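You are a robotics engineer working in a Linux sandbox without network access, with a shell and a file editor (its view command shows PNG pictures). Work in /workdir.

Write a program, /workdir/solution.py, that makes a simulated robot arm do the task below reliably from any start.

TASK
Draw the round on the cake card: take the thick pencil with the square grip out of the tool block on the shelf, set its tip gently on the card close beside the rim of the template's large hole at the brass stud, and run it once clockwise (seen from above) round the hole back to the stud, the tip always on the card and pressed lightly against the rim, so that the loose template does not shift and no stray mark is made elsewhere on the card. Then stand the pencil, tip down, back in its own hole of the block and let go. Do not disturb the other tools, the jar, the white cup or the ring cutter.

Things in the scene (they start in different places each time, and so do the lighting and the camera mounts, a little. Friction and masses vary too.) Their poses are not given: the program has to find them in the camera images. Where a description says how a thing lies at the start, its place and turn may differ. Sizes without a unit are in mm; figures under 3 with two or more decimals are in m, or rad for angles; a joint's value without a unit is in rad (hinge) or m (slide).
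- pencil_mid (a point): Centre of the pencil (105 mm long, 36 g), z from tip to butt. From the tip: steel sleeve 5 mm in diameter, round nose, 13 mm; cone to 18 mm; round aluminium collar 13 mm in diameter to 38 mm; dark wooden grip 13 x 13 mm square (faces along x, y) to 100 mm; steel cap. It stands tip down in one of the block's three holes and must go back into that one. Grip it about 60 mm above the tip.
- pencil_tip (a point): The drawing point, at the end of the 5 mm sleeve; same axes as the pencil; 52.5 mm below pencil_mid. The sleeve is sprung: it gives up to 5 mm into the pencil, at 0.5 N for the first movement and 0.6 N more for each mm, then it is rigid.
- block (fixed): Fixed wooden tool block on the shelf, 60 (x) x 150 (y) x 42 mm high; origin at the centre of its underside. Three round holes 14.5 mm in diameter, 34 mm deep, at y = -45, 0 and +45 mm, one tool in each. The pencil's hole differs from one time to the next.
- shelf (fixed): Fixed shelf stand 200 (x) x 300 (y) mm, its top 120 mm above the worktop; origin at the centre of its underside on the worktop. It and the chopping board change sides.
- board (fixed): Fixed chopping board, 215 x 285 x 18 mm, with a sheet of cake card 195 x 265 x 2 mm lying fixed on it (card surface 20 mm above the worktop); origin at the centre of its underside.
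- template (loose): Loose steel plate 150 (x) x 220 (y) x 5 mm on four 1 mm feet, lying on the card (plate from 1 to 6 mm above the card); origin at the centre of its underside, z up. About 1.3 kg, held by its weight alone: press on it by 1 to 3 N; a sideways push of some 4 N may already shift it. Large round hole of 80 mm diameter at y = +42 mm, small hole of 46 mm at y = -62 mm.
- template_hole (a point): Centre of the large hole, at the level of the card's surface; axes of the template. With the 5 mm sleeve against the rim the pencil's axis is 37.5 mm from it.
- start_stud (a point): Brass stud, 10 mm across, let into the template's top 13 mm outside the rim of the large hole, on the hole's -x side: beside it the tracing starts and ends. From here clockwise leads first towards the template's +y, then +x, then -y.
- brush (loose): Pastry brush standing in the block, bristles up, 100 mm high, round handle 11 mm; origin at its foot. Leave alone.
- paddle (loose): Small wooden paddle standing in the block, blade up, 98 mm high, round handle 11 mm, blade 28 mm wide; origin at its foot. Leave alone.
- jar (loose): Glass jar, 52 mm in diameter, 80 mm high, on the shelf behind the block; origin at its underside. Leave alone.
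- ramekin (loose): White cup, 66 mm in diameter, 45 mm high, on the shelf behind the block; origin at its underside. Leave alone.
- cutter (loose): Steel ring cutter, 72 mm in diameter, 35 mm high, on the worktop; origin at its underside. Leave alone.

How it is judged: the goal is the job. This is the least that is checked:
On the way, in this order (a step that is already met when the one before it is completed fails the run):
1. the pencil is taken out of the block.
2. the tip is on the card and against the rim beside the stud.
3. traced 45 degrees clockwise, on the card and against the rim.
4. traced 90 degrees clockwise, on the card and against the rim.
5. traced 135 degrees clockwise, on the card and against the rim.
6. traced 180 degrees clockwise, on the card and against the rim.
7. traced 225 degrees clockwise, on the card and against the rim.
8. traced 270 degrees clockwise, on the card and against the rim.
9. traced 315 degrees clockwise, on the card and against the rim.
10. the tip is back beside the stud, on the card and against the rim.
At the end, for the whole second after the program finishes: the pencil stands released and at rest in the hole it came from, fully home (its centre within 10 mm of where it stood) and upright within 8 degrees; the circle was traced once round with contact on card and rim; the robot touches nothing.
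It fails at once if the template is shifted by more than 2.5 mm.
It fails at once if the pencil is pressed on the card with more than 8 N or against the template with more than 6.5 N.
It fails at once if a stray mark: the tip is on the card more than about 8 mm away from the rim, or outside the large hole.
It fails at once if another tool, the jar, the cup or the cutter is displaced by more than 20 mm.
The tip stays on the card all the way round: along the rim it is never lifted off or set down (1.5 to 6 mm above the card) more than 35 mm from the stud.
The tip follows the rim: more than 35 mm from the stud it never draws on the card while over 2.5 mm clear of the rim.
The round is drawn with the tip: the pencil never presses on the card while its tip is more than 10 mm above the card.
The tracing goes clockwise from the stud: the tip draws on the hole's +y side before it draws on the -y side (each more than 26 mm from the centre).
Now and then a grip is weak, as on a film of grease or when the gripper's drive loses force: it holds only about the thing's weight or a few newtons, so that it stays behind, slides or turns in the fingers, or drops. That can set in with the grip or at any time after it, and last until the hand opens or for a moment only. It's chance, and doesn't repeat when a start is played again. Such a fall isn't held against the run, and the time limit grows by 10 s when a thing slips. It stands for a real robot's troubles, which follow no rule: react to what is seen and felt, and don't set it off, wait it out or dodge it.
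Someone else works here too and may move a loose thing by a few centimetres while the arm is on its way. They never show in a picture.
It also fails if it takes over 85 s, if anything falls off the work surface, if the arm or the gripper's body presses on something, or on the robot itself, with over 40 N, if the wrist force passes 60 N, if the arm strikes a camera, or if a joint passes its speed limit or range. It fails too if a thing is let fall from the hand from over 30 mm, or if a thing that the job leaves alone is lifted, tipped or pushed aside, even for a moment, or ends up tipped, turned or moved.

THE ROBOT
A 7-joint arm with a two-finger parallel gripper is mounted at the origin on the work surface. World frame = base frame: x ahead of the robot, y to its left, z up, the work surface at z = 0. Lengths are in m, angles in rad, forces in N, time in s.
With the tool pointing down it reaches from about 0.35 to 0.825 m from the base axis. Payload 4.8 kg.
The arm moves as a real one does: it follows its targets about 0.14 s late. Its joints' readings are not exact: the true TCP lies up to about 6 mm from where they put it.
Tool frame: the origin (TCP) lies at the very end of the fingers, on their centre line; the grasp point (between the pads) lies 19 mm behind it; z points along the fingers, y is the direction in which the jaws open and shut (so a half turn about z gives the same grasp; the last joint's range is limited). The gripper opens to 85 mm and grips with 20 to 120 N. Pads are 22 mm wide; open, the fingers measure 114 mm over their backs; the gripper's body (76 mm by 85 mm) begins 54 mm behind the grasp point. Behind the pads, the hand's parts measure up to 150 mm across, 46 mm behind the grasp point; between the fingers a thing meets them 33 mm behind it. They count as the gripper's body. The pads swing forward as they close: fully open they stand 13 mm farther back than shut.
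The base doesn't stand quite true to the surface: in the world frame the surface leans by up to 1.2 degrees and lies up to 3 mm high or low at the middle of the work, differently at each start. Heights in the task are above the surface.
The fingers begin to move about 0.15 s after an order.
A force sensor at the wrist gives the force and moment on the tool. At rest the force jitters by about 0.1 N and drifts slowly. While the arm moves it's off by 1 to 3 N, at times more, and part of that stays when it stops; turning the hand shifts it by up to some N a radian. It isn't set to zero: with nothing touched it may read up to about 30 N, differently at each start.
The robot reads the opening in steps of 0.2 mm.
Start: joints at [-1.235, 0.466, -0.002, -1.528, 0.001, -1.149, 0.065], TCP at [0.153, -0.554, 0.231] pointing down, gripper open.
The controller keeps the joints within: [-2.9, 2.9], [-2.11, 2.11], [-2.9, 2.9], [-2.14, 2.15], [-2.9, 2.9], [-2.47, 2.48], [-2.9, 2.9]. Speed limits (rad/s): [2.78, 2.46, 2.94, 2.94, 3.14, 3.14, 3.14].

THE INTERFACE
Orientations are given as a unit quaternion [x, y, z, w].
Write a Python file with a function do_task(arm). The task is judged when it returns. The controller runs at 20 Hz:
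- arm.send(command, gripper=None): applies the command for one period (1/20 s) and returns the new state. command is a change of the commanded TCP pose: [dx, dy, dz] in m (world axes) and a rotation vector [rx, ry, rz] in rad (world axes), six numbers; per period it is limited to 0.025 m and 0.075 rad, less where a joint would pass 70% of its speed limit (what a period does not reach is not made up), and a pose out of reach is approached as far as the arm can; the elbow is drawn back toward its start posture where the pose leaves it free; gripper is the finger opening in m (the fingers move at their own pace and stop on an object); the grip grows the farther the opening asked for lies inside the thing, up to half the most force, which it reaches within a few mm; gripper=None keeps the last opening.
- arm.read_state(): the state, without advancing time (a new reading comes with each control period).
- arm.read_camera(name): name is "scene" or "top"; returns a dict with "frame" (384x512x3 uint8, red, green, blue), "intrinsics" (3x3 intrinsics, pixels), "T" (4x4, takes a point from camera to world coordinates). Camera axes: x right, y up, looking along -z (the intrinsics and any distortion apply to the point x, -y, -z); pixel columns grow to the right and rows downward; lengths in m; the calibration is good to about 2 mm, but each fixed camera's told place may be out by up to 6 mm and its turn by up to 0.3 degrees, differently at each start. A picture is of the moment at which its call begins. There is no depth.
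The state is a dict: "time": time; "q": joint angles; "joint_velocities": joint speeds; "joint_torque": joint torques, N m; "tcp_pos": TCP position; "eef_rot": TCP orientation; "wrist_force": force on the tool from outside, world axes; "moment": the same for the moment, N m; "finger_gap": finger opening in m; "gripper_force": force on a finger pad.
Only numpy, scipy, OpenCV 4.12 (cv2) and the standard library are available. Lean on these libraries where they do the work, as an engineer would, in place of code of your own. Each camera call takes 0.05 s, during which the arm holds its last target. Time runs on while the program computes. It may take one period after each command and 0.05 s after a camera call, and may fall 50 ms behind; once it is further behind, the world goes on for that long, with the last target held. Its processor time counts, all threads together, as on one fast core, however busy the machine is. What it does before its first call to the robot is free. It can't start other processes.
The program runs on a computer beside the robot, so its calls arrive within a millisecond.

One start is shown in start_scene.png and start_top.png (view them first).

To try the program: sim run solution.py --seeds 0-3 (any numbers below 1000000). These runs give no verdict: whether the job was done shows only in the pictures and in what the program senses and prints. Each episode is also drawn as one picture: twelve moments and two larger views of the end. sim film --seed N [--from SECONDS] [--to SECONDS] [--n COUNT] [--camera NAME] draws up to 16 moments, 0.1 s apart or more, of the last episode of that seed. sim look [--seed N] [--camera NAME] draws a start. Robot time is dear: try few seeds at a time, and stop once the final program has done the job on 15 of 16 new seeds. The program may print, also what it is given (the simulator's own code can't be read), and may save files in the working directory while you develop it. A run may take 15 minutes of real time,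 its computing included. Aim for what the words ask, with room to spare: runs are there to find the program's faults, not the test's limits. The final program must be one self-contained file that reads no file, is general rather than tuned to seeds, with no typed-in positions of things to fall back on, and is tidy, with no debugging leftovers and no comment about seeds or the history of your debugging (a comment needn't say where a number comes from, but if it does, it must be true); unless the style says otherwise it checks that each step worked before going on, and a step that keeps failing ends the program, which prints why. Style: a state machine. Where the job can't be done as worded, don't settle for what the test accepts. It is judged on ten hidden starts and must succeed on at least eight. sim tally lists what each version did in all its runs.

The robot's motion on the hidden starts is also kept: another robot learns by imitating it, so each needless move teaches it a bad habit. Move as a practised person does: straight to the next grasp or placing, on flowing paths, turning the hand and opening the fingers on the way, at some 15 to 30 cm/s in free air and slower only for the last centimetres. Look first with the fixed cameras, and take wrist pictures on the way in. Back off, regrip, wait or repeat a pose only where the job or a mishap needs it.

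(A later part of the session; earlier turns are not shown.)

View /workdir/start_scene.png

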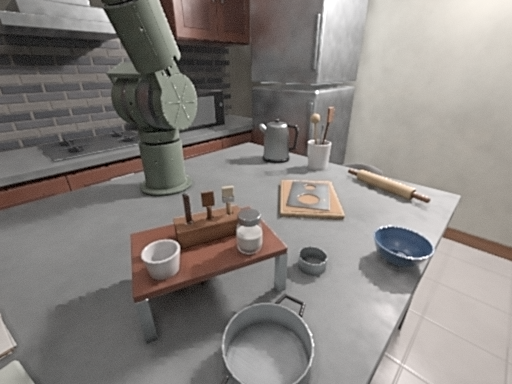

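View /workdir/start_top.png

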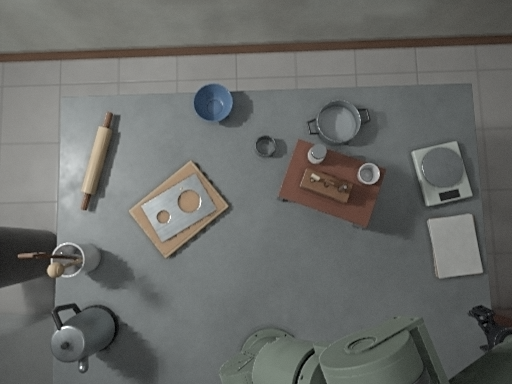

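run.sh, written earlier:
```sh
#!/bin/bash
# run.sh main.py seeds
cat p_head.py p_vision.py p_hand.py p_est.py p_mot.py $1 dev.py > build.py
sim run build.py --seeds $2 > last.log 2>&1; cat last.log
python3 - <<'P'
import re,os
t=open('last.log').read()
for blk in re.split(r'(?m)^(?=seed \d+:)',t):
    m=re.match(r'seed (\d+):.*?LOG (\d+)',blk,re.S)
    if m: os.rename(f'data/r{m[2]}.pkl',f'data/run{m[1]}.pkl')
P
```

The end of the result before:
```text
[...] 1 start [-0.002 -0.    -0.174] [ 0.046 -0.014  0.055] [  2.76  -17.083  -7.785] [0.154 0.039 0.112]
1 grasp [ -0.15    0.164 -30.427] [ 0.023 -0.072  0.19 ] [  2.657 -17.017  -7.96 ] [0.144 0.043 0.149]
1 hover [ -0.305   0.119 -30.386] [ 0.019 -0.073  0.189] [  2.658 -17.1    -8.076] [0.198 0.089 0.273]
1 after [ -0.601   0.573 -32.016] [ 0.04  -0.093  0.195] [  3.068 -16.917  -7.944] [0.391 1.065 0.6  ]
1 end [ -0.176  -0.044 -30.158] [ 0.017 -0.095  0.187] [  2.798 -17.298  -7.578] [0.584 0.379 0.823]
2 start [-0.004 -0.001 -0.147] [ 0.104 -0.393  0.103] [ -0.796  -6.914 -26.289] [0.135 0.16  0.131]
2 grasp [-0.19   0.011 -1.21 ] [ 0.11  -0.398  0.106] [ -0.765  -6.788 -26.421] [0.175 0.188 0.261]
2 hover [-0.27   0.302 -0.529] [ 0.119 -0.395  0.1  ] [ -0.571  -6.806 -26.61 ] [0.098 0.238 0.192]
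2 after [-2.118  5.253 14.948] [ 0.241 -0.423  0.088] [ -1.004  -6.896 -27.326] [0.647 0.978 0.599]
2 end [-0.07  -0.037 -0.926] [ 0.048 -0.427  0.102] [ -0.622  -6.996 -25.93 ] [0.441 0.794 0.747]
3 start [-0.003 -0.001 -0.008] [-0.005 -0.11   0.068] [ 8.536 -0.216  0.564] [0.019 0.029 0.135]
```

```bash
cd /workdir; cat > lib.py <<'E'
import pickle,time,sys
dbg=[]
def DBG(**k): dbg.append(k)
def TRACE(r): pass
_tag=['']
exec(''.join(open(f'p_{n}.py').read() for n in ('head','vision','hand','est','mot','main')))
np.set_printoptions(precision=2,suppress=True,linewidth=200)
def load(n): return pickle.load(open(f'data/run{n}.pkl','rb'))
def crop(shot,v,s,parts,sh,k=4,W=240,H=400,txt='',z=.05,gam=.7):
    R=hand_frame(s); u,w=v.project(s['tcp_pos']-R[:,2]*z)
    M=np.array([[k,0,W/2-k*u],[0,k,H/2-k*w]])
    im=cv2.warpAffine((255*(shot['frame'][...,::-1]/255)**gam).astype(np.uint8),M,(W,H),flags=cv2.INTER_CUBIC)
    m=np.zeros(im.shape[:2],np.uint8)
    for x in parts: cv2.fillConvexPoly(m,cv2.convexHull(np.int32(np.round((v.project(x)+sh)*k+M[:,2]))),1)
    cv2.drawContours(im,cv2.findContours(m,cv2.RETR_LIST,cv2.CHAIN_APPROX_NONE)[0],-1,(0,255,0),1)
    cv2.putText(im,txt,(2,12),0,.42,(0,255,255)); return im
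def sheet(ims,n,fn='pics/e.png'):
    ims=ims+[ims[0]*0]*(-len(ims)%n); cv2.imwrite(fn,np.vstack([np.hstack(ims[i:i+n]) for i in range(0,len(ims),n)]))
E
cat > t3.py <<'E'
exec(open('lib.py').read())
ims=[]
for name,shot,s,tag in load(sys.argv[1])['pics'][2:]:
    if tag not in('reach','carry'): continue
    v=View(shot,name); R=hand_frame(s); parts=[x@R.T+s['tcp_pos'] for x in hand_shape(s['finger_gap'])]
    sh,sc=match_dark_shape(v,parts,9)
    if sh is None: sh=np.zeros(2)
    d=np.linalg.norm(s['tcp_pos']-v.pos)/v.focal[0]
    ims.append(crop(shot,v,s,parts,sh,k=d*1500,txt='%.1f %.2f %s'%(s['time'],sc,(sh*d*1e3).round(1))))
sheet(ims[:32],8)
E
python3 t3.py 1
```

View /workdir/pics/e.png

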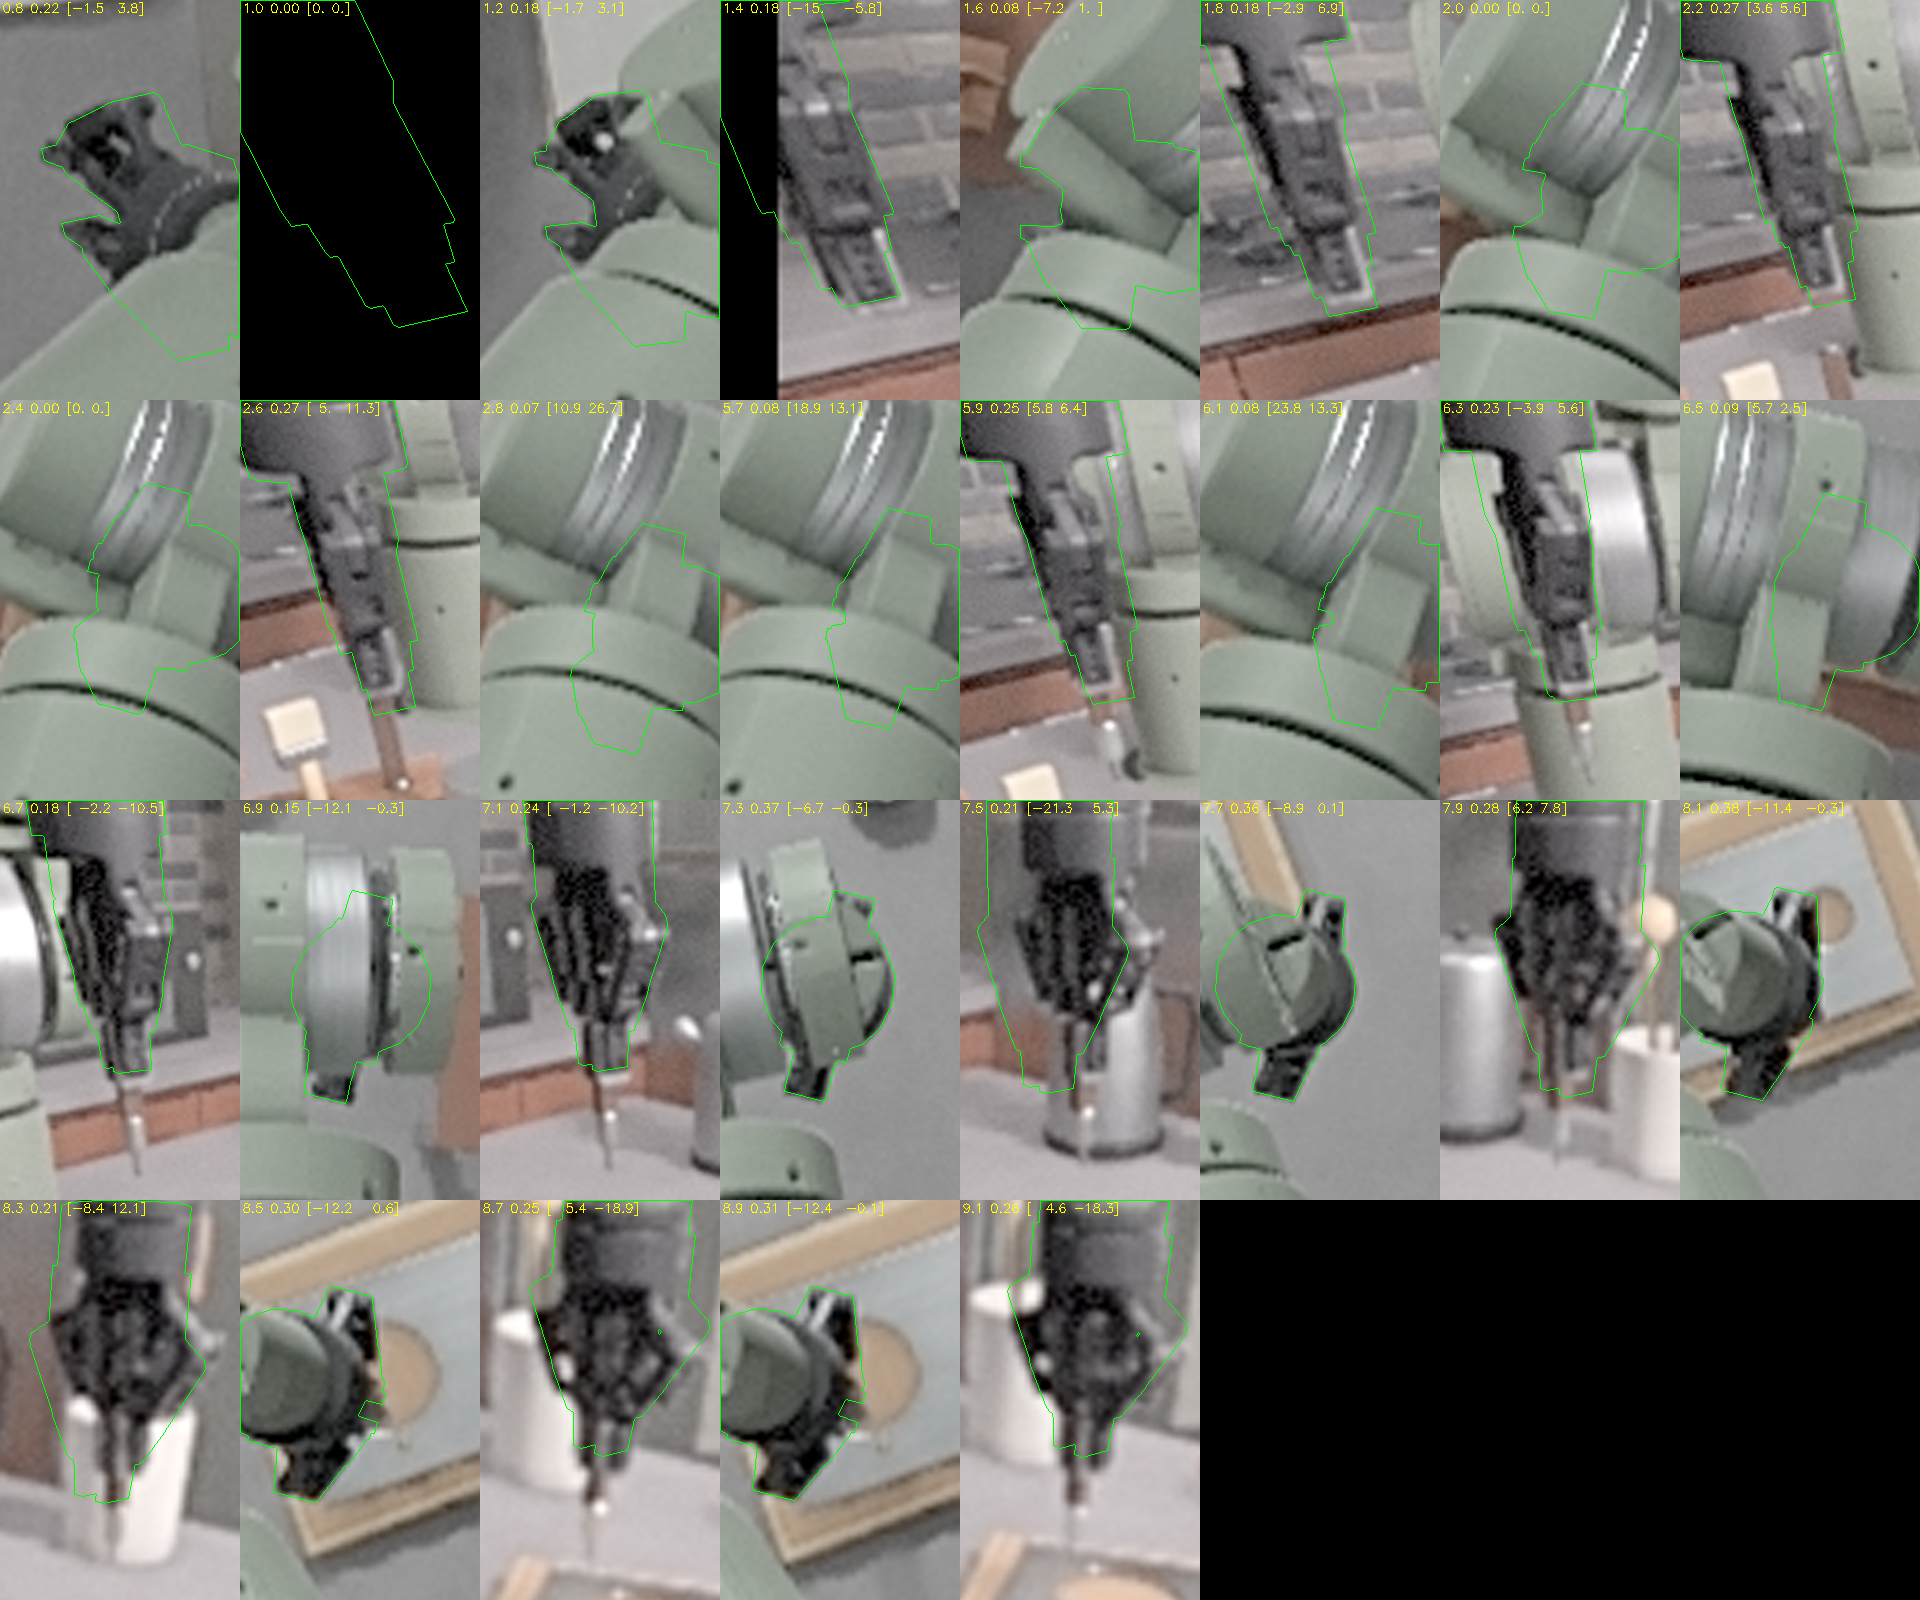

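```bash
cd /workdir; python3 - <<'E'
s=open('p_hand.py').read()
a=s.index('def hand_shape'); b=s.index('def silhouette')
s=s[:a]+'''HP = dict(iw=19, ir=4.5, dw=9, dr=5, cw=12, cr=5, fw=12, fr=5, pt=11, R=37.5, top=176, low=132, bw=13, by=37, bz=100, palm=90, ang=13, neck=20, nz=122, pw=11, pe=6.5, fz=16)


def hand_shape(gap):
    """Convex parts of the gripper in the tool frame at the given opening."""
    p = {k: v * 1e-3 for k, v in HP.items()}
    inner, outer = np.array([0.0132, -0.1017]), np.array([0.0306, -0.1077])
    swing = gap / 2 - 0.0057
    knuckle = inner + [swing, np.sqrt(0.0575 ** 2 - swing ** 2)]
    angle = np.arctan2(0.037, 0.044) - np.arcsin(swing / 0.0575) - p["ang"] * 10
    crank = outer + 0.0318 * np.array([np.cos(angle), np.sin(angle)])
    heel = knuckle + [0.018, -0.0065]
    y, z = gap / 2, knuckle[1]
    finger = [link(p["iw"], p["ir"], inner, knuckle),
              link(p["dw"], p["dr"], outer, crank),
              link(p["cw"], p["cr"], crank, heel),
              link(p["fw"], p["fr"], heel, knuckle, knuckle + [0.002, p["fz"]]),
              slab(p["pw"], (y, z + 0.007), (y + p["pt"], z + 0.007), (y + p["pe"], z + 0.0445), (y, z + 0.0445))]
    body = [cylinder(p["R"], -p["top"], -p["low"]),
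            np.vstack([slab(p["neck"], (-0.03, -p["low"]), (0.03, -p["low"])), slab(p["bw"], (-0.035, -p["nz"]), (0.035, -p["nz"]))]),
            slab(p["bw"], (-p["by"], -0.14), (p["by"], -0.14), (p["by"], -p["bz"]), (-p["by"], -p["bz"]), (0.02, -p["palm"]), (-0.02, -p["palm"]))]
    return body + finger + [part * [1, -1, 1] for part in finger]


'''+s[b:]
a=s.index('def silhouette')
s=s[:a]+'''def silhouette(view, parts, corner, size):
    fine = np.zeros((size[1] * 4, size[0] * 4), np.uint8)
    for part in parts:
        outline = np.int32(np.round(((view.project(part) - corner) * 4 + 1.5) * 16))
        cv2.fillConvexPoly(fine, cv2.convexHull(outline), 255, cv2.LINE_8, 4)
    return cv2.resize(fine, tuple(size), interpolation=cv2.INTER_AREA) / np.float32(255)


def gradient(image):
    return np.dstack([cv2.Sobel(image, cv2.CV_32F, *order, scale=1 / 8) for order in ((1, 0), (0, 1))])

MP = dict(floor=25, dark=1.0, change=1.0, soft=0.15)

def match_shape(view, empty, parts, reach):
    """Pixel shift at which a dark shape fits best, and how well; empty is the view without it."""
    pixels = view.project(np.vstack(parts))
    corner = np.maximum(np.floor(pixels.min(0)) - 3, reach).astype(int)
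    end = np.minimum(np.ceil(pixels.max(0)) + 4, np.array(view.red.shape[::-1]) - reach).astype(int)
    if (end - corner).min() < 8:
        return None, 0.0
    model = gradient(cv2.GaussianBlur(silhouette(view, parts, corner, end - corner), None, 0.6))
    window = np.s_[corner[1] - reach:end[1] + reach, corner[0] - reach:end[0] + reach]
    change = np.linalg.norm(view.frame[window] - empty.frame[window], axis=2) / np.float32(3 ** 0.5)
    change /= np.maximum(cv2.dilate(change, np.ones((5, 5))), MP["floor"])
    edges = 0
    for weight, image in ((MP["change"], change), (MP["dark"], -np.log(view.red[window] + 25))):
        slope = gradient(image)
        edges += weight * slope / (np.linalg.norm(slope, axis=2, keepdims=True) + np.float32(MP["soft"]))
    total = np.linalg.norm(model, axis=2).sum() * (MP["change"] + MP["dark"])
    score = cv2.matchTemplate(edges, model, cv2.TM_CCORR) / max(total, 1)
    _, best, _, (j, i) = cv2.minMaxLoc(score)
    if min(i, j) == 0 or max(i, j) == 2 * reach:
        return None, 0.0
    near = score[i - 1:i + 2, j - 1:j + 2]
    slope = np.array([near[1, 2] - near[1, 0], near[2, 1] - near[0, 1]]) / 2
    twist = (near[0, 0] + near[2, 2] - near[0, 2] - near[2, 0]) / 4
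    bend = -np.array([[near[1, 0] + near[1, 2] - 2 * best, twist], [twist, near[0, 1] + near[2, 1] - 2 * best]])
    step = np.clip(np.linalg.lstsq(bend, slope, rcond=None)[0], -1, 1)
    LAST[0] = bend
    return np.array([j, i]) - reach + step, best + slope @ step / 2
LAST = [0]
'''
open('p_hand.py','w').write(s)
s=open('p_vision.py').read()
s=s.replace('''        frame = shot["frame"].astype(np.float32)
''','''        self.frame = shot["frame"].astype(np.float32)
''').replace("grey = sample(frame,","grey = sample(self.frame,").replace('''        frame /= np.median(grey / grey.mean(1, keepdims=True), 0)
        self.red, self.green, self.blue = cv2.split(frame)''','''        tint = np.median(grey / grey.mean(1, keepdims=True), 0)
        self.red, self.green, self.blue = (c / t for c, t in zip(cv2.split(self.frame), tint))''')
open('p_vision.py','w').write(s)
E
cat > t4.py <<'E'
exec(open('lib.py').read())
import json
from multiprocessing import Pool
FR=[]
for n in sys.argv[1].split(','):
    P=load(n)['pics']; E={name:View(shot,name) for name,shot,s,tag in P[:2]}
    for k,(name,shot,s,tag) in enumerate(P[2:]):
        if tag=='carry_back' and k%2: continue
        v=View(shot,name); R=hand_frame(s); parts=[x@R.T+s['tcp_pos'] for x in hand_shape(s['finger_gap'])]
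        sh,sc=match_shape(v,E[name],parts,9)
        if sc>.17 and (name=='scene' or s['tcp_pos'][1]>0):
            D=v.pixel_jacobian(s['tcp_pos']-R[:,2]*.08); FR.append((v,E[name],s,R,np.linalg.pinv(D)@sh))
print(len(FR))
def ev(hp):
    HP.update(hp); return np.mean([match_shape(v,e,[x@R.T+s['tcp_pos']+d for x in hand_shape(s['finger_gap'])],5)[1] for v,e,s,R,d in FR])
cur=dict(HP); best=ev(cur); print(best)
with Pool(4) as pool:
    for step in (2,2,1,1,.5):
        for k in cur:
            c=[dict(cur,**{k:cur[k]+d*step}) for d in(-2,-1,1,2)]; r=pool.map(ev,c)
            if max(r)>best+1e-4: best=max(r); cur=c[int(np.argmax(r))]
        print(round(best,4),cur)
E
time python3 t4.py 0,1,2
```

```text
85
0.25659347
0.305 {'iw': 15, 'ir': 4.5, 'dw': 7, 'dr': 3, 'cw': 12, 'cr': 5, 'fw': 8, 'fr': 1, 'pt': 7, 'R': 37.5, 'top': 172, 'low': 128, 'bw': 9, 'by': 37, 'bz': 96, 'palm': 86, 'ang': 9, 'neck': 20, 'nz': 122, 'pw': 9, 'pe': 6.5, 'fz': 12}
0.3176 {'iw': 13, 'ir': 6.5, 'dw': 9, 'dr': 3, 'cw': 12, 'cr': 5, 'fw': 6, 'fr': 1, 'pt': 11, 'R': 35.5, 'top': 170, 'low': 126, 'bw': 7, 'by': 37, 'bz': 96, 'palm': 82, 'ang': 5, 'neck': 20, 'nz': 122, 'pw': 9, 'pe': 4.5, 'fz': 10}
0.3219 {'iw': 12, 'ir': 6.5, 'dw': 9, 'dr': 3, 'cw': 12, 'cr': 5, 'fw': 6, 'fr': 1, 'pt': 11, 'R': 36.5, 'top': 170, 'low': 127, 'bw': 8, 'by': 36, 'bz': 96, 'palm': 80, 'ang': 4, 'neck': 20, 'nz': 122, 'pw': 9, 'pe': 4.5, 'fz': 10}
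0.3227 {'iw': 12, 'ir': 6.5, 'dw': 9, 'dr': 3, 'cw': 12, 'cr': 5, 'fw': 6, 'fr': 1, 'pt': 11, 'R': 36.5, 'top': 170, 'low': 127, 'bw': 8, 'by': 36, 'bz': 96, 'palm': 78, 'ang': 4, 'neck': 20, 'nz': 122, 'pw': 9, 'pe': 4.5, 'fz': 10}
0.3245 {'iw': 12, 'ir': 6.0, 'dw': 9, 'dr': 3, 'cw': 11.5, 'cr': 5.5, 'fw': 6, 'fr': 1, 'pt': 11, 'R': 36.5, 'top': 170, 'low': 127, 'bw': 8, 'by': 36, 'bz': 96, 'palm': 77.0, 'ang': 4, 'neck': 20, 'nz': 122, 'pw': 9, 'pe': 4.5, 'fz': 10}

real	0m22.568s
user	1m20.817s
sys	0m0.673s
```

```bash
cd /workdir; sed -i "s/^HP = dict.*/HP = {'iw': 12, 'ir': 6.0, 'dw': 9, 'dr': 3, 'cw': 11.5, 'cr': 5.5, 'fw': 6, 'fr': 1, 'pt': 11, 'R': 36.5, 'top': 170, 'low': 127, 'bw': 8, 'by': 36, 'bz': 96, 'palm': 77.0, 'ang': 4, 'neck': 20, 'nz': 122, 'pw': 9, 'pe': 4.5, 'fz': 10}/" p_hand.py
cat > t3.py <<'E'
exec(open('lib.py').read())
ims=[]
for n in sys.argv[1].split(','):
  P=load(n)['pics']; E={name:View(shot,name) for name,shot,s,tag in P[:2]}
  for name,shot,s,tag in P[2:]:
    if tag not in('reach','carry') or name not in sys.argv[2]: continue
    v=View(shot,name); R=hand_frame(s); parts=[x@R.T+s['tcp_pos'] for x in hand_shape(s['finger_gap'])]
    sh,sc=match_shape(v,E[name],parts,9)
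    if sh is None: continue
    d=np.linalg.norm(s['tcp_pos']-v.pos)/v.focal[0]
    ims.append(crop(shot,v,s,parts,sh,k=d*1500,txt='%.1f %.2f %s'%(s['time'],sc,(sh*d*1e3).round(1))))
sheet(ims[:32],8)
E
python3 t3.py 1,0,2 scene
```

View /workdir/pics/e.png

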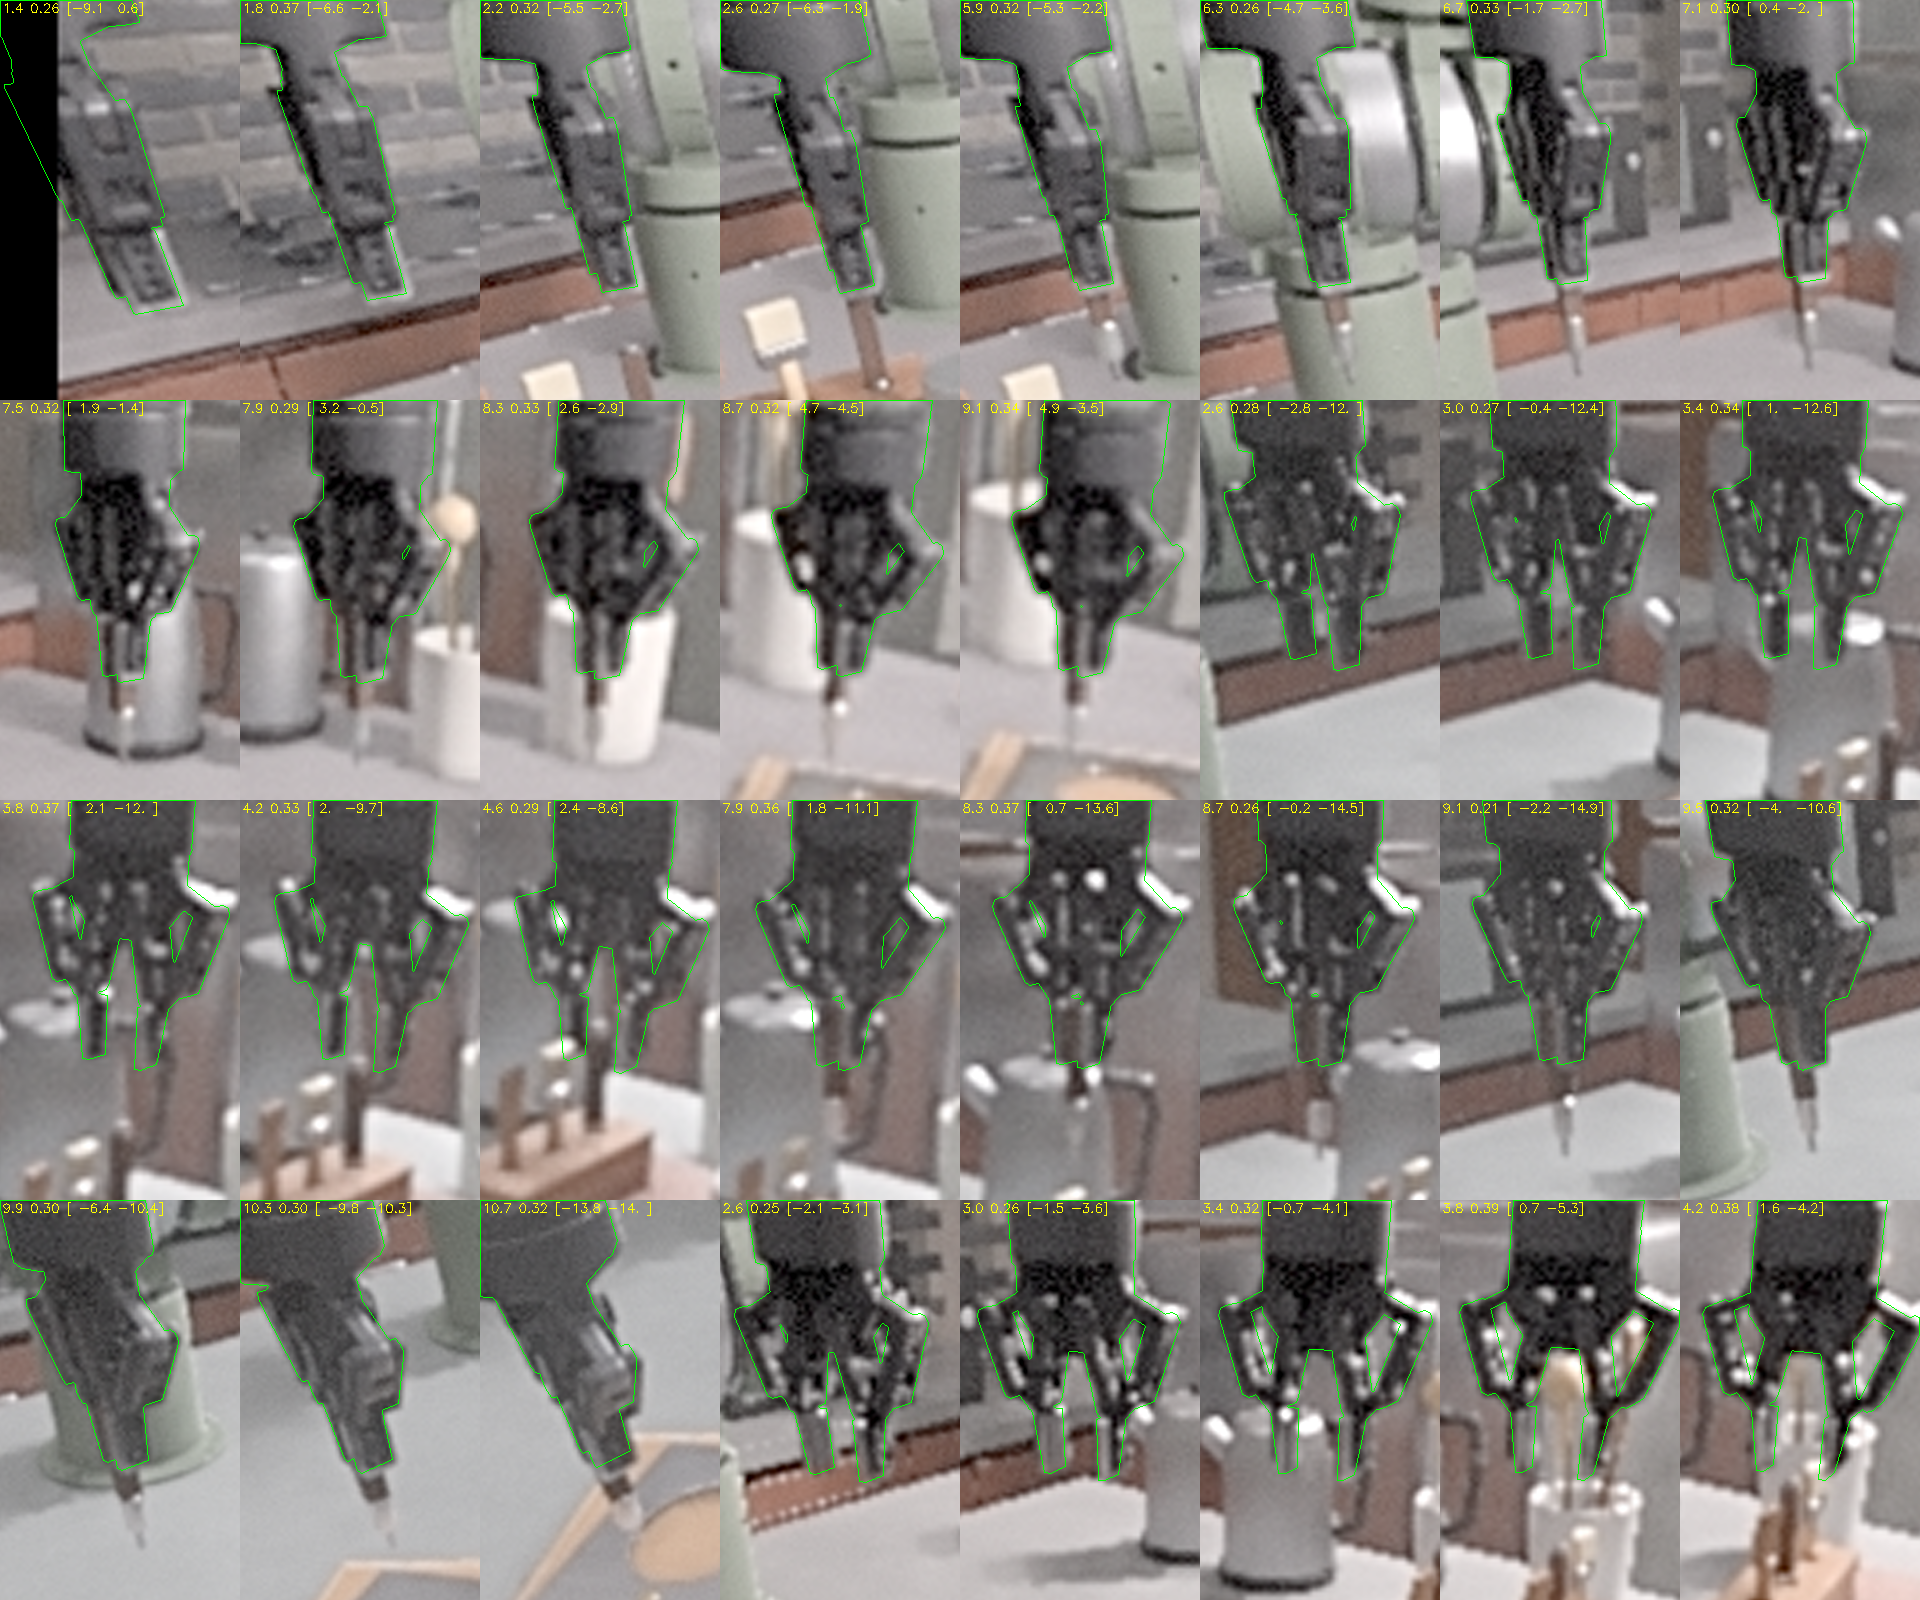

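```bash
cd /workdir; python3 - <<'E'
s=open('p_mot.py').read()
s=s.replace('''def step(self, pos=None, rot=None, gap=None, coming=None):
        """Command a pose; coming, if known, is the joint speeds that are about to be needed."""
''',"def step(self, pos=None, rot=None, gap=None):\n")
s=s.replace("self.direction + turn / 1.5e-4 if coming is None else coming / TUNE[0]","self.direction + turn / 1e-4").replace("TUNE[1] * FRICTION","FRICTION").replace(" * TUNE[1]","").replace("TUNE = [5e-4, 1.0]\n","")
s=s.replace("CREEP = np.array([7, 10, 7, 10, 7, 8]) * 1e-3   # slower than this (rad/s) a joint moves in jerks","# While drawing, joints 1-6 keep turning this way and at least this fast (rad/s).\nCREEP = np.array([-4.5, 6, 4.5, 6, 4.5, -4.5]) * 1e-3")
a=s.index("    def joint_speeds"); b=s.index("    def rolling_turn"); s=s[:a]+s[b:]
s=s.replace("velocity, signs):","velocity):").replace("np.where(signs > 0, CREEP","np.where(CREEP > 0, CREEP").replace("np.where(signs < 0, -CREEP","np.where(CREEP < 0, CREEP").replace("[0.4]]","[0.3]]")
s=s.replace("        self.duration = self.times[-1]\n","        self.duration = self.times[-1]\n        self.free_from = np.interp(first[0], s, self.times)\n")
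open('p_mot.py','w').write(s)

s=open('p_main.py').read()
s=s.replace("shift, score = match_dark_shape(view, parts, 7)","shift, score = match_shape(view, self.empty[view.name], parts, 7)").replace("score > 0.2:","score > 0.23:").replace("view.project(place) + shift, 1.0)","view.project(place) + shift, 0.7)")
s=s.replace("        self.upright = pointing_down(block[2])\n","        self.empty = {\"top\": top, \"scene\": scene}\n        self.upright = pointing_down(block[2])\n")
s=s.replace("def tcp_for(self, point, offset, pencil=False):","def tcp_for(self, point, offset, rot, pencil=False):").replace("(self.upright.as_matrix() - hand","(rot.as_matrix() - hand")
s=s.replace("GRIP_HEIGHT * UP), np.zeros(3))","GRIP_HEIGHT * UP), np.zeros(3), self.upright)").replace('spot), TIP, pencil=True)','spot), TIP, leaning, pencil=True)')
s=s.replace("def travel(self, route, goal, gap=None","def travel(self, route, goal, rot, gap=None").replace("turn = (self.upright * start_rot","turn = (rot * start_rot")
s=s.replace("smoothstep(clock / route.duration / 0.7)","smoothstep((clock - route.free_from) / (0.75 * route.duration - route.free_from))")
s=s.replace("goal, OPEN_GAP, watch)","goal, self.upright, OPEN_GAP, watch)").replace("self.travel(route, goal, watch","self.travel(route, goal, leaning, watch").replace("self.travel(route, lambda: goal, watch","self.travel(route, lambda: goal, self.upright, watch").replace("first=(0.03, 0.1)), lambda: goal)","first=(0.03, 0.1)), lambda: goal, self.upright)")
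s=s.replace("        turn = itertools.count()\n","        turn = itertools.count()\n        bearing = np.arctan2(self.template[1], self.template[0])\n        leaning = Rotation.from_rotvec(turned(START_LEAN, bearing)) * self.upright\n")
s=s.replace("end_speed=0.008)","end_speed=0.01)")
s=s.replace("HOVER = 0.011 ","HOVER = 0.014 ").replace("CARD_FORCE = 0.5, 600.0, 1.9","CARD_FORCE = 0.5, 600.0, 1.7").replace("TRACE_SPEED = 0.022\n","TRACE_SPEED = 0.023\nSTART_LEAN = np.radians([-6.5, -7.0, 0])\n")
a=s.index("    def move_tip"); b=s.index("    def shelf_exit")
s=s[:a]+'''    def move_tip(self, place):
        """Move the tip, leaning the hand on just so far that no joint stops or turns back."""
        robot = self.robot
        self.velocity = (place - self.tip_target()) / PERIOD
        turn = limited(robot.rolling_turn(self.tip_reading(), self.velocity), 0.008)
        rot = Rotation.from_rotvec(turn) * robot.rot
        robot.step(place - rot.apply(self.tip), rot)

    def glide_tip(self, velocity):
        self.move_tip(self.tip_target() + (self.velocity + velocity) / 2 * PERIOD)

'''+s[b:]
a=s.index("    def touch_down"); b=s.index("    def carry_back")
s=s[:a]+'''    def touch_down(self):
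        """Lower the tip until the card presses the sleeve in, giving way to the rim."""
        robot = self.robot
        self.tip = TIP + self.survey.errors[self.survey.index["tip"]]
        self.stud_angle = self.template[2] + np.pi
        out = heading(self.stud_angle)
        self.aimed = self.tip_target() - HOVER * UP
        self.velocity = -0.01 * UP
        for count in itertools.count():
            height = self.tip_target()[2] - self.aimed[2]
            if height < -0.01:
                raise Failure("the card was not felt")
            if count == 8:
                robot.tare()
            force = robot.force(self.tip[2], 3) if count >= 8 else np.zeros(3)
            if force[2] > 0.8:
                self.card = self.tip_reading()[2] + (force[2] - SLEEVE_PRELOAD) / SLEEVE_RATE + 0.0003
                print("card err %.1f" % ((self.card - self.aimed[2]) * 1e3))
                return self.find_rim
            robot.settle_trim()
            self.glide_tip(-UP * np.interp(height, (0.002, 0.008), (0.0055, 0.01))
                           - out * np.clip((-force @ out - 0.5) * 0.003, 0, 0.006))

    def press_speed(self):
        """Vertical speed that eases the tip towards the drawing force."""
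        press = self.robot.force(self.tip[2], 3)[2]
        self.card += np.clip(press - CARD_FORCE, -1, 1) / SLEEVE_RATE * 0.02
        depth = (CARD_FORCE - SLEEVE_PRELOAD) / SLEEVE_RATE
        return np.clip(3 * (self.card - depth - self.tip_target()[2]), -0.003, 0.003)

    def find_rim(self):
        robot = self.robot
        out = heading(self.stud_angle)
        start = self.tip_target()
        while (self.tip_target() - start) @ out < 0.007:
            force = robot.force(self.tip[2], 4)
            if -force @ out > 0.5 + 0.5 * max(force[2], 1.0):
                print("rim err %.1f" % (((self.tip_reading() - self.aimed) @ out - CLEARANCE) * 1e3))
                return self.trace
            self.glide_tip(0.002 * out + self.press_speed() * UP)
        raise Failure("the rim was not felt")

    def trace(self):
        """Run round the rim, refining the circle from the force with a small Kalman filter."""
        robot = self.robot
        angle, speed = self.stud_angle, 0.0
        out = heading(angle)
        radius = TRACE_RADIUS + RIM_FORCE / RIM_STIFFNESS
        circle = np.r_[(self.tip_target() - radius * out)[:2], TRACE_RADIUS]
        first = circle.copy()
        along = np.r_[-out[1], out[0], 0]
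        cov = 0.002 ** 2 * np.outer(along, along) + np.diag([1e-4, 1e-4, 1e-4]) ** 2
        while (done := self.stud_angle - angle) < 2 * np.pi + np.radians(4):
            offset = (robot.due_pos() + self.tip_reading() - robot.state["tcp_pos"])[:2] - circle[:2]
            out = np.r_[offset / np.linalg.norm(offset), 0]
            push = -robot.force(self.tip[2]) @ out
            row = np.r_[out[:2], 1]
            cov = cov + np.diag([3e-5, 3e-5, 2e-5]) ** 2
            gain = cov @ row / (row @ cov @ row + 2e-4 ** 2)
            circle = circle + gain * (np.linalg.norm(offset) - push / RIM_STIFFNESS - circle[2])
            cov = cov - np.outer(gain, row @ cov)
            speed = min(TRACE_SPEED, speed + 0.02 * PERIOD, 0.007 + 0.035 * done)
            angle -= speed * PERIOD / TRACE_RADIUS
            height = self.tip_target()[2] + self.press_speed() * PERIOD
            DBG(push=push, press=robot.force(self.tip[2])[2], circle=(circle - first) * 1e3, deg=np.degrees(done))
            self.move_tip(at_height(circle, height) + (circle[2] + RIM_FORCE / RIM_STIFFNESS) * heading(angle))
        print("centre err along %.1f" % ((circle - first) @ along * 1e3), (circle - first) * 1e3)
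        for k in range(1, 7):
            self.glide_tip(speed * (1 - k / 6) * heading(angle - np.pi / 2) - 0.008 * heading(angle) + 0.004 * k * UP)
        return self.carry_back

'''+s[b:]
open('p_main.py','w').write(s)
E
./run.sh p_main.py 1-4; python3 tr.py 1 2 3 4
```

View /workdir/pics/p.png

```text
seed 1: ran (33.77 s, 0.07 s of it while the program computed)
  peaks (forces smoothed over 0.04 s; joint_speed as a share of its limit): {'wrist_N': 15.86, 'joint_speed': 0.34}
  printed:
    grasp 0.012214 58.91955614089966 0.3118199167485799
    card err -0.8
    rim err -0.5
    centre err along -2.0 [-1.61290826  1.53235601  0.40073929]
    seated -0.7 [-0.0086378  -0.95635129  1.60897436] [ 0.         0.        -1.6259263]
    LOG 42178384
seed 2: ran (34.53 s, 0.07 s of it while the program computed)
  peaks (forces smoothed over 0.04 s; joint_speed as a share of its limit): {'wrist_N': 11.43, 'joint_speed': 0.25}
  printed:
    grasp 0.012214 58.48966062068939 0.059522532032979296
    card err -3.0
    rim err 0.6
    centre err along -1.3 [-0.29899202  1.46378028  0.3858328 ]
    seated -2.3 [ 0.05514799 -0.68630009  1.50864635] [ 0.13571706 -0.30947412 -3.2259263 ]
    LOG 40617928
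seed 3: ran (33.67 s, 0.07 s of it while the program computed)
  peaks (forces smoothed over 0.04 s; joint_speed as a share of its limit): {'wrist_N': 9.21, 'joint_speed': 0.33}
  printed:
    grasp 0.012017 58.99437189102173 0.1288137511852332
    card err 4.4
    rim err 1.5
    centre err along -3.3 [ 0.50345237  3.28407276 -0.25337686]
    seated -0.3 [-0.17044517  0.14035039  1.35906048] [ 0.         0.        -1.2259263]
    LOG 39719740
seed 4: ran (32.32 s, 0.07 s of it while the program computed)
  peaks (forces smoothed over 0.04 s; joint_speed as a share of its limit): {'wrist_N': 11.87, 'joint_speed': 0.3}
  printed:
    grasp 0.012214 58.24302792549133 -1.0859634441505641
    card err 3.1
    rim err -0.9
    centre err along -1.2 [-0.0242674   1.17919878  0.24448059]
    seated -1.6 [-0.25423117 -0.62108119  1.61535143] [ 0.29001878 -0.73649474 -2.4259263 ]
    LOG 41642046
seed 1 drawn, picture: /workdir/pics/film_28_1.png
seed 2 drawn, picture: /workdir/pics/film_28_2.png
seed 3 drawn, picture: /workdir/pics/film_28_3.png
seed 4 drawn, picture: /workdir/pics/film_28_4.png
4 run
1 push min/5/50/95/max [0.31 0.75 1.59 2.7  2.85] press [0.92 1.61 2.36] latmax 3.43 tilt 13.6
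2 push min/5/50/95/max [0.17 0.51 1.52 3.08 3.27] press [0.96 1.61 2.23] latmax 3.53 tilt 12.9
3 push min/5/50/95/max [0.29 0.5  1.98 2.85 3.17] press [0.81 1.79 2.53] latmax 3.64 tilt 15.0
4 push min/5/50/95/max [0.26 0.71 1.58 2.95 3.18] press [0.79 1.64 2.38] latmax 3.64 tilt 11.7
```

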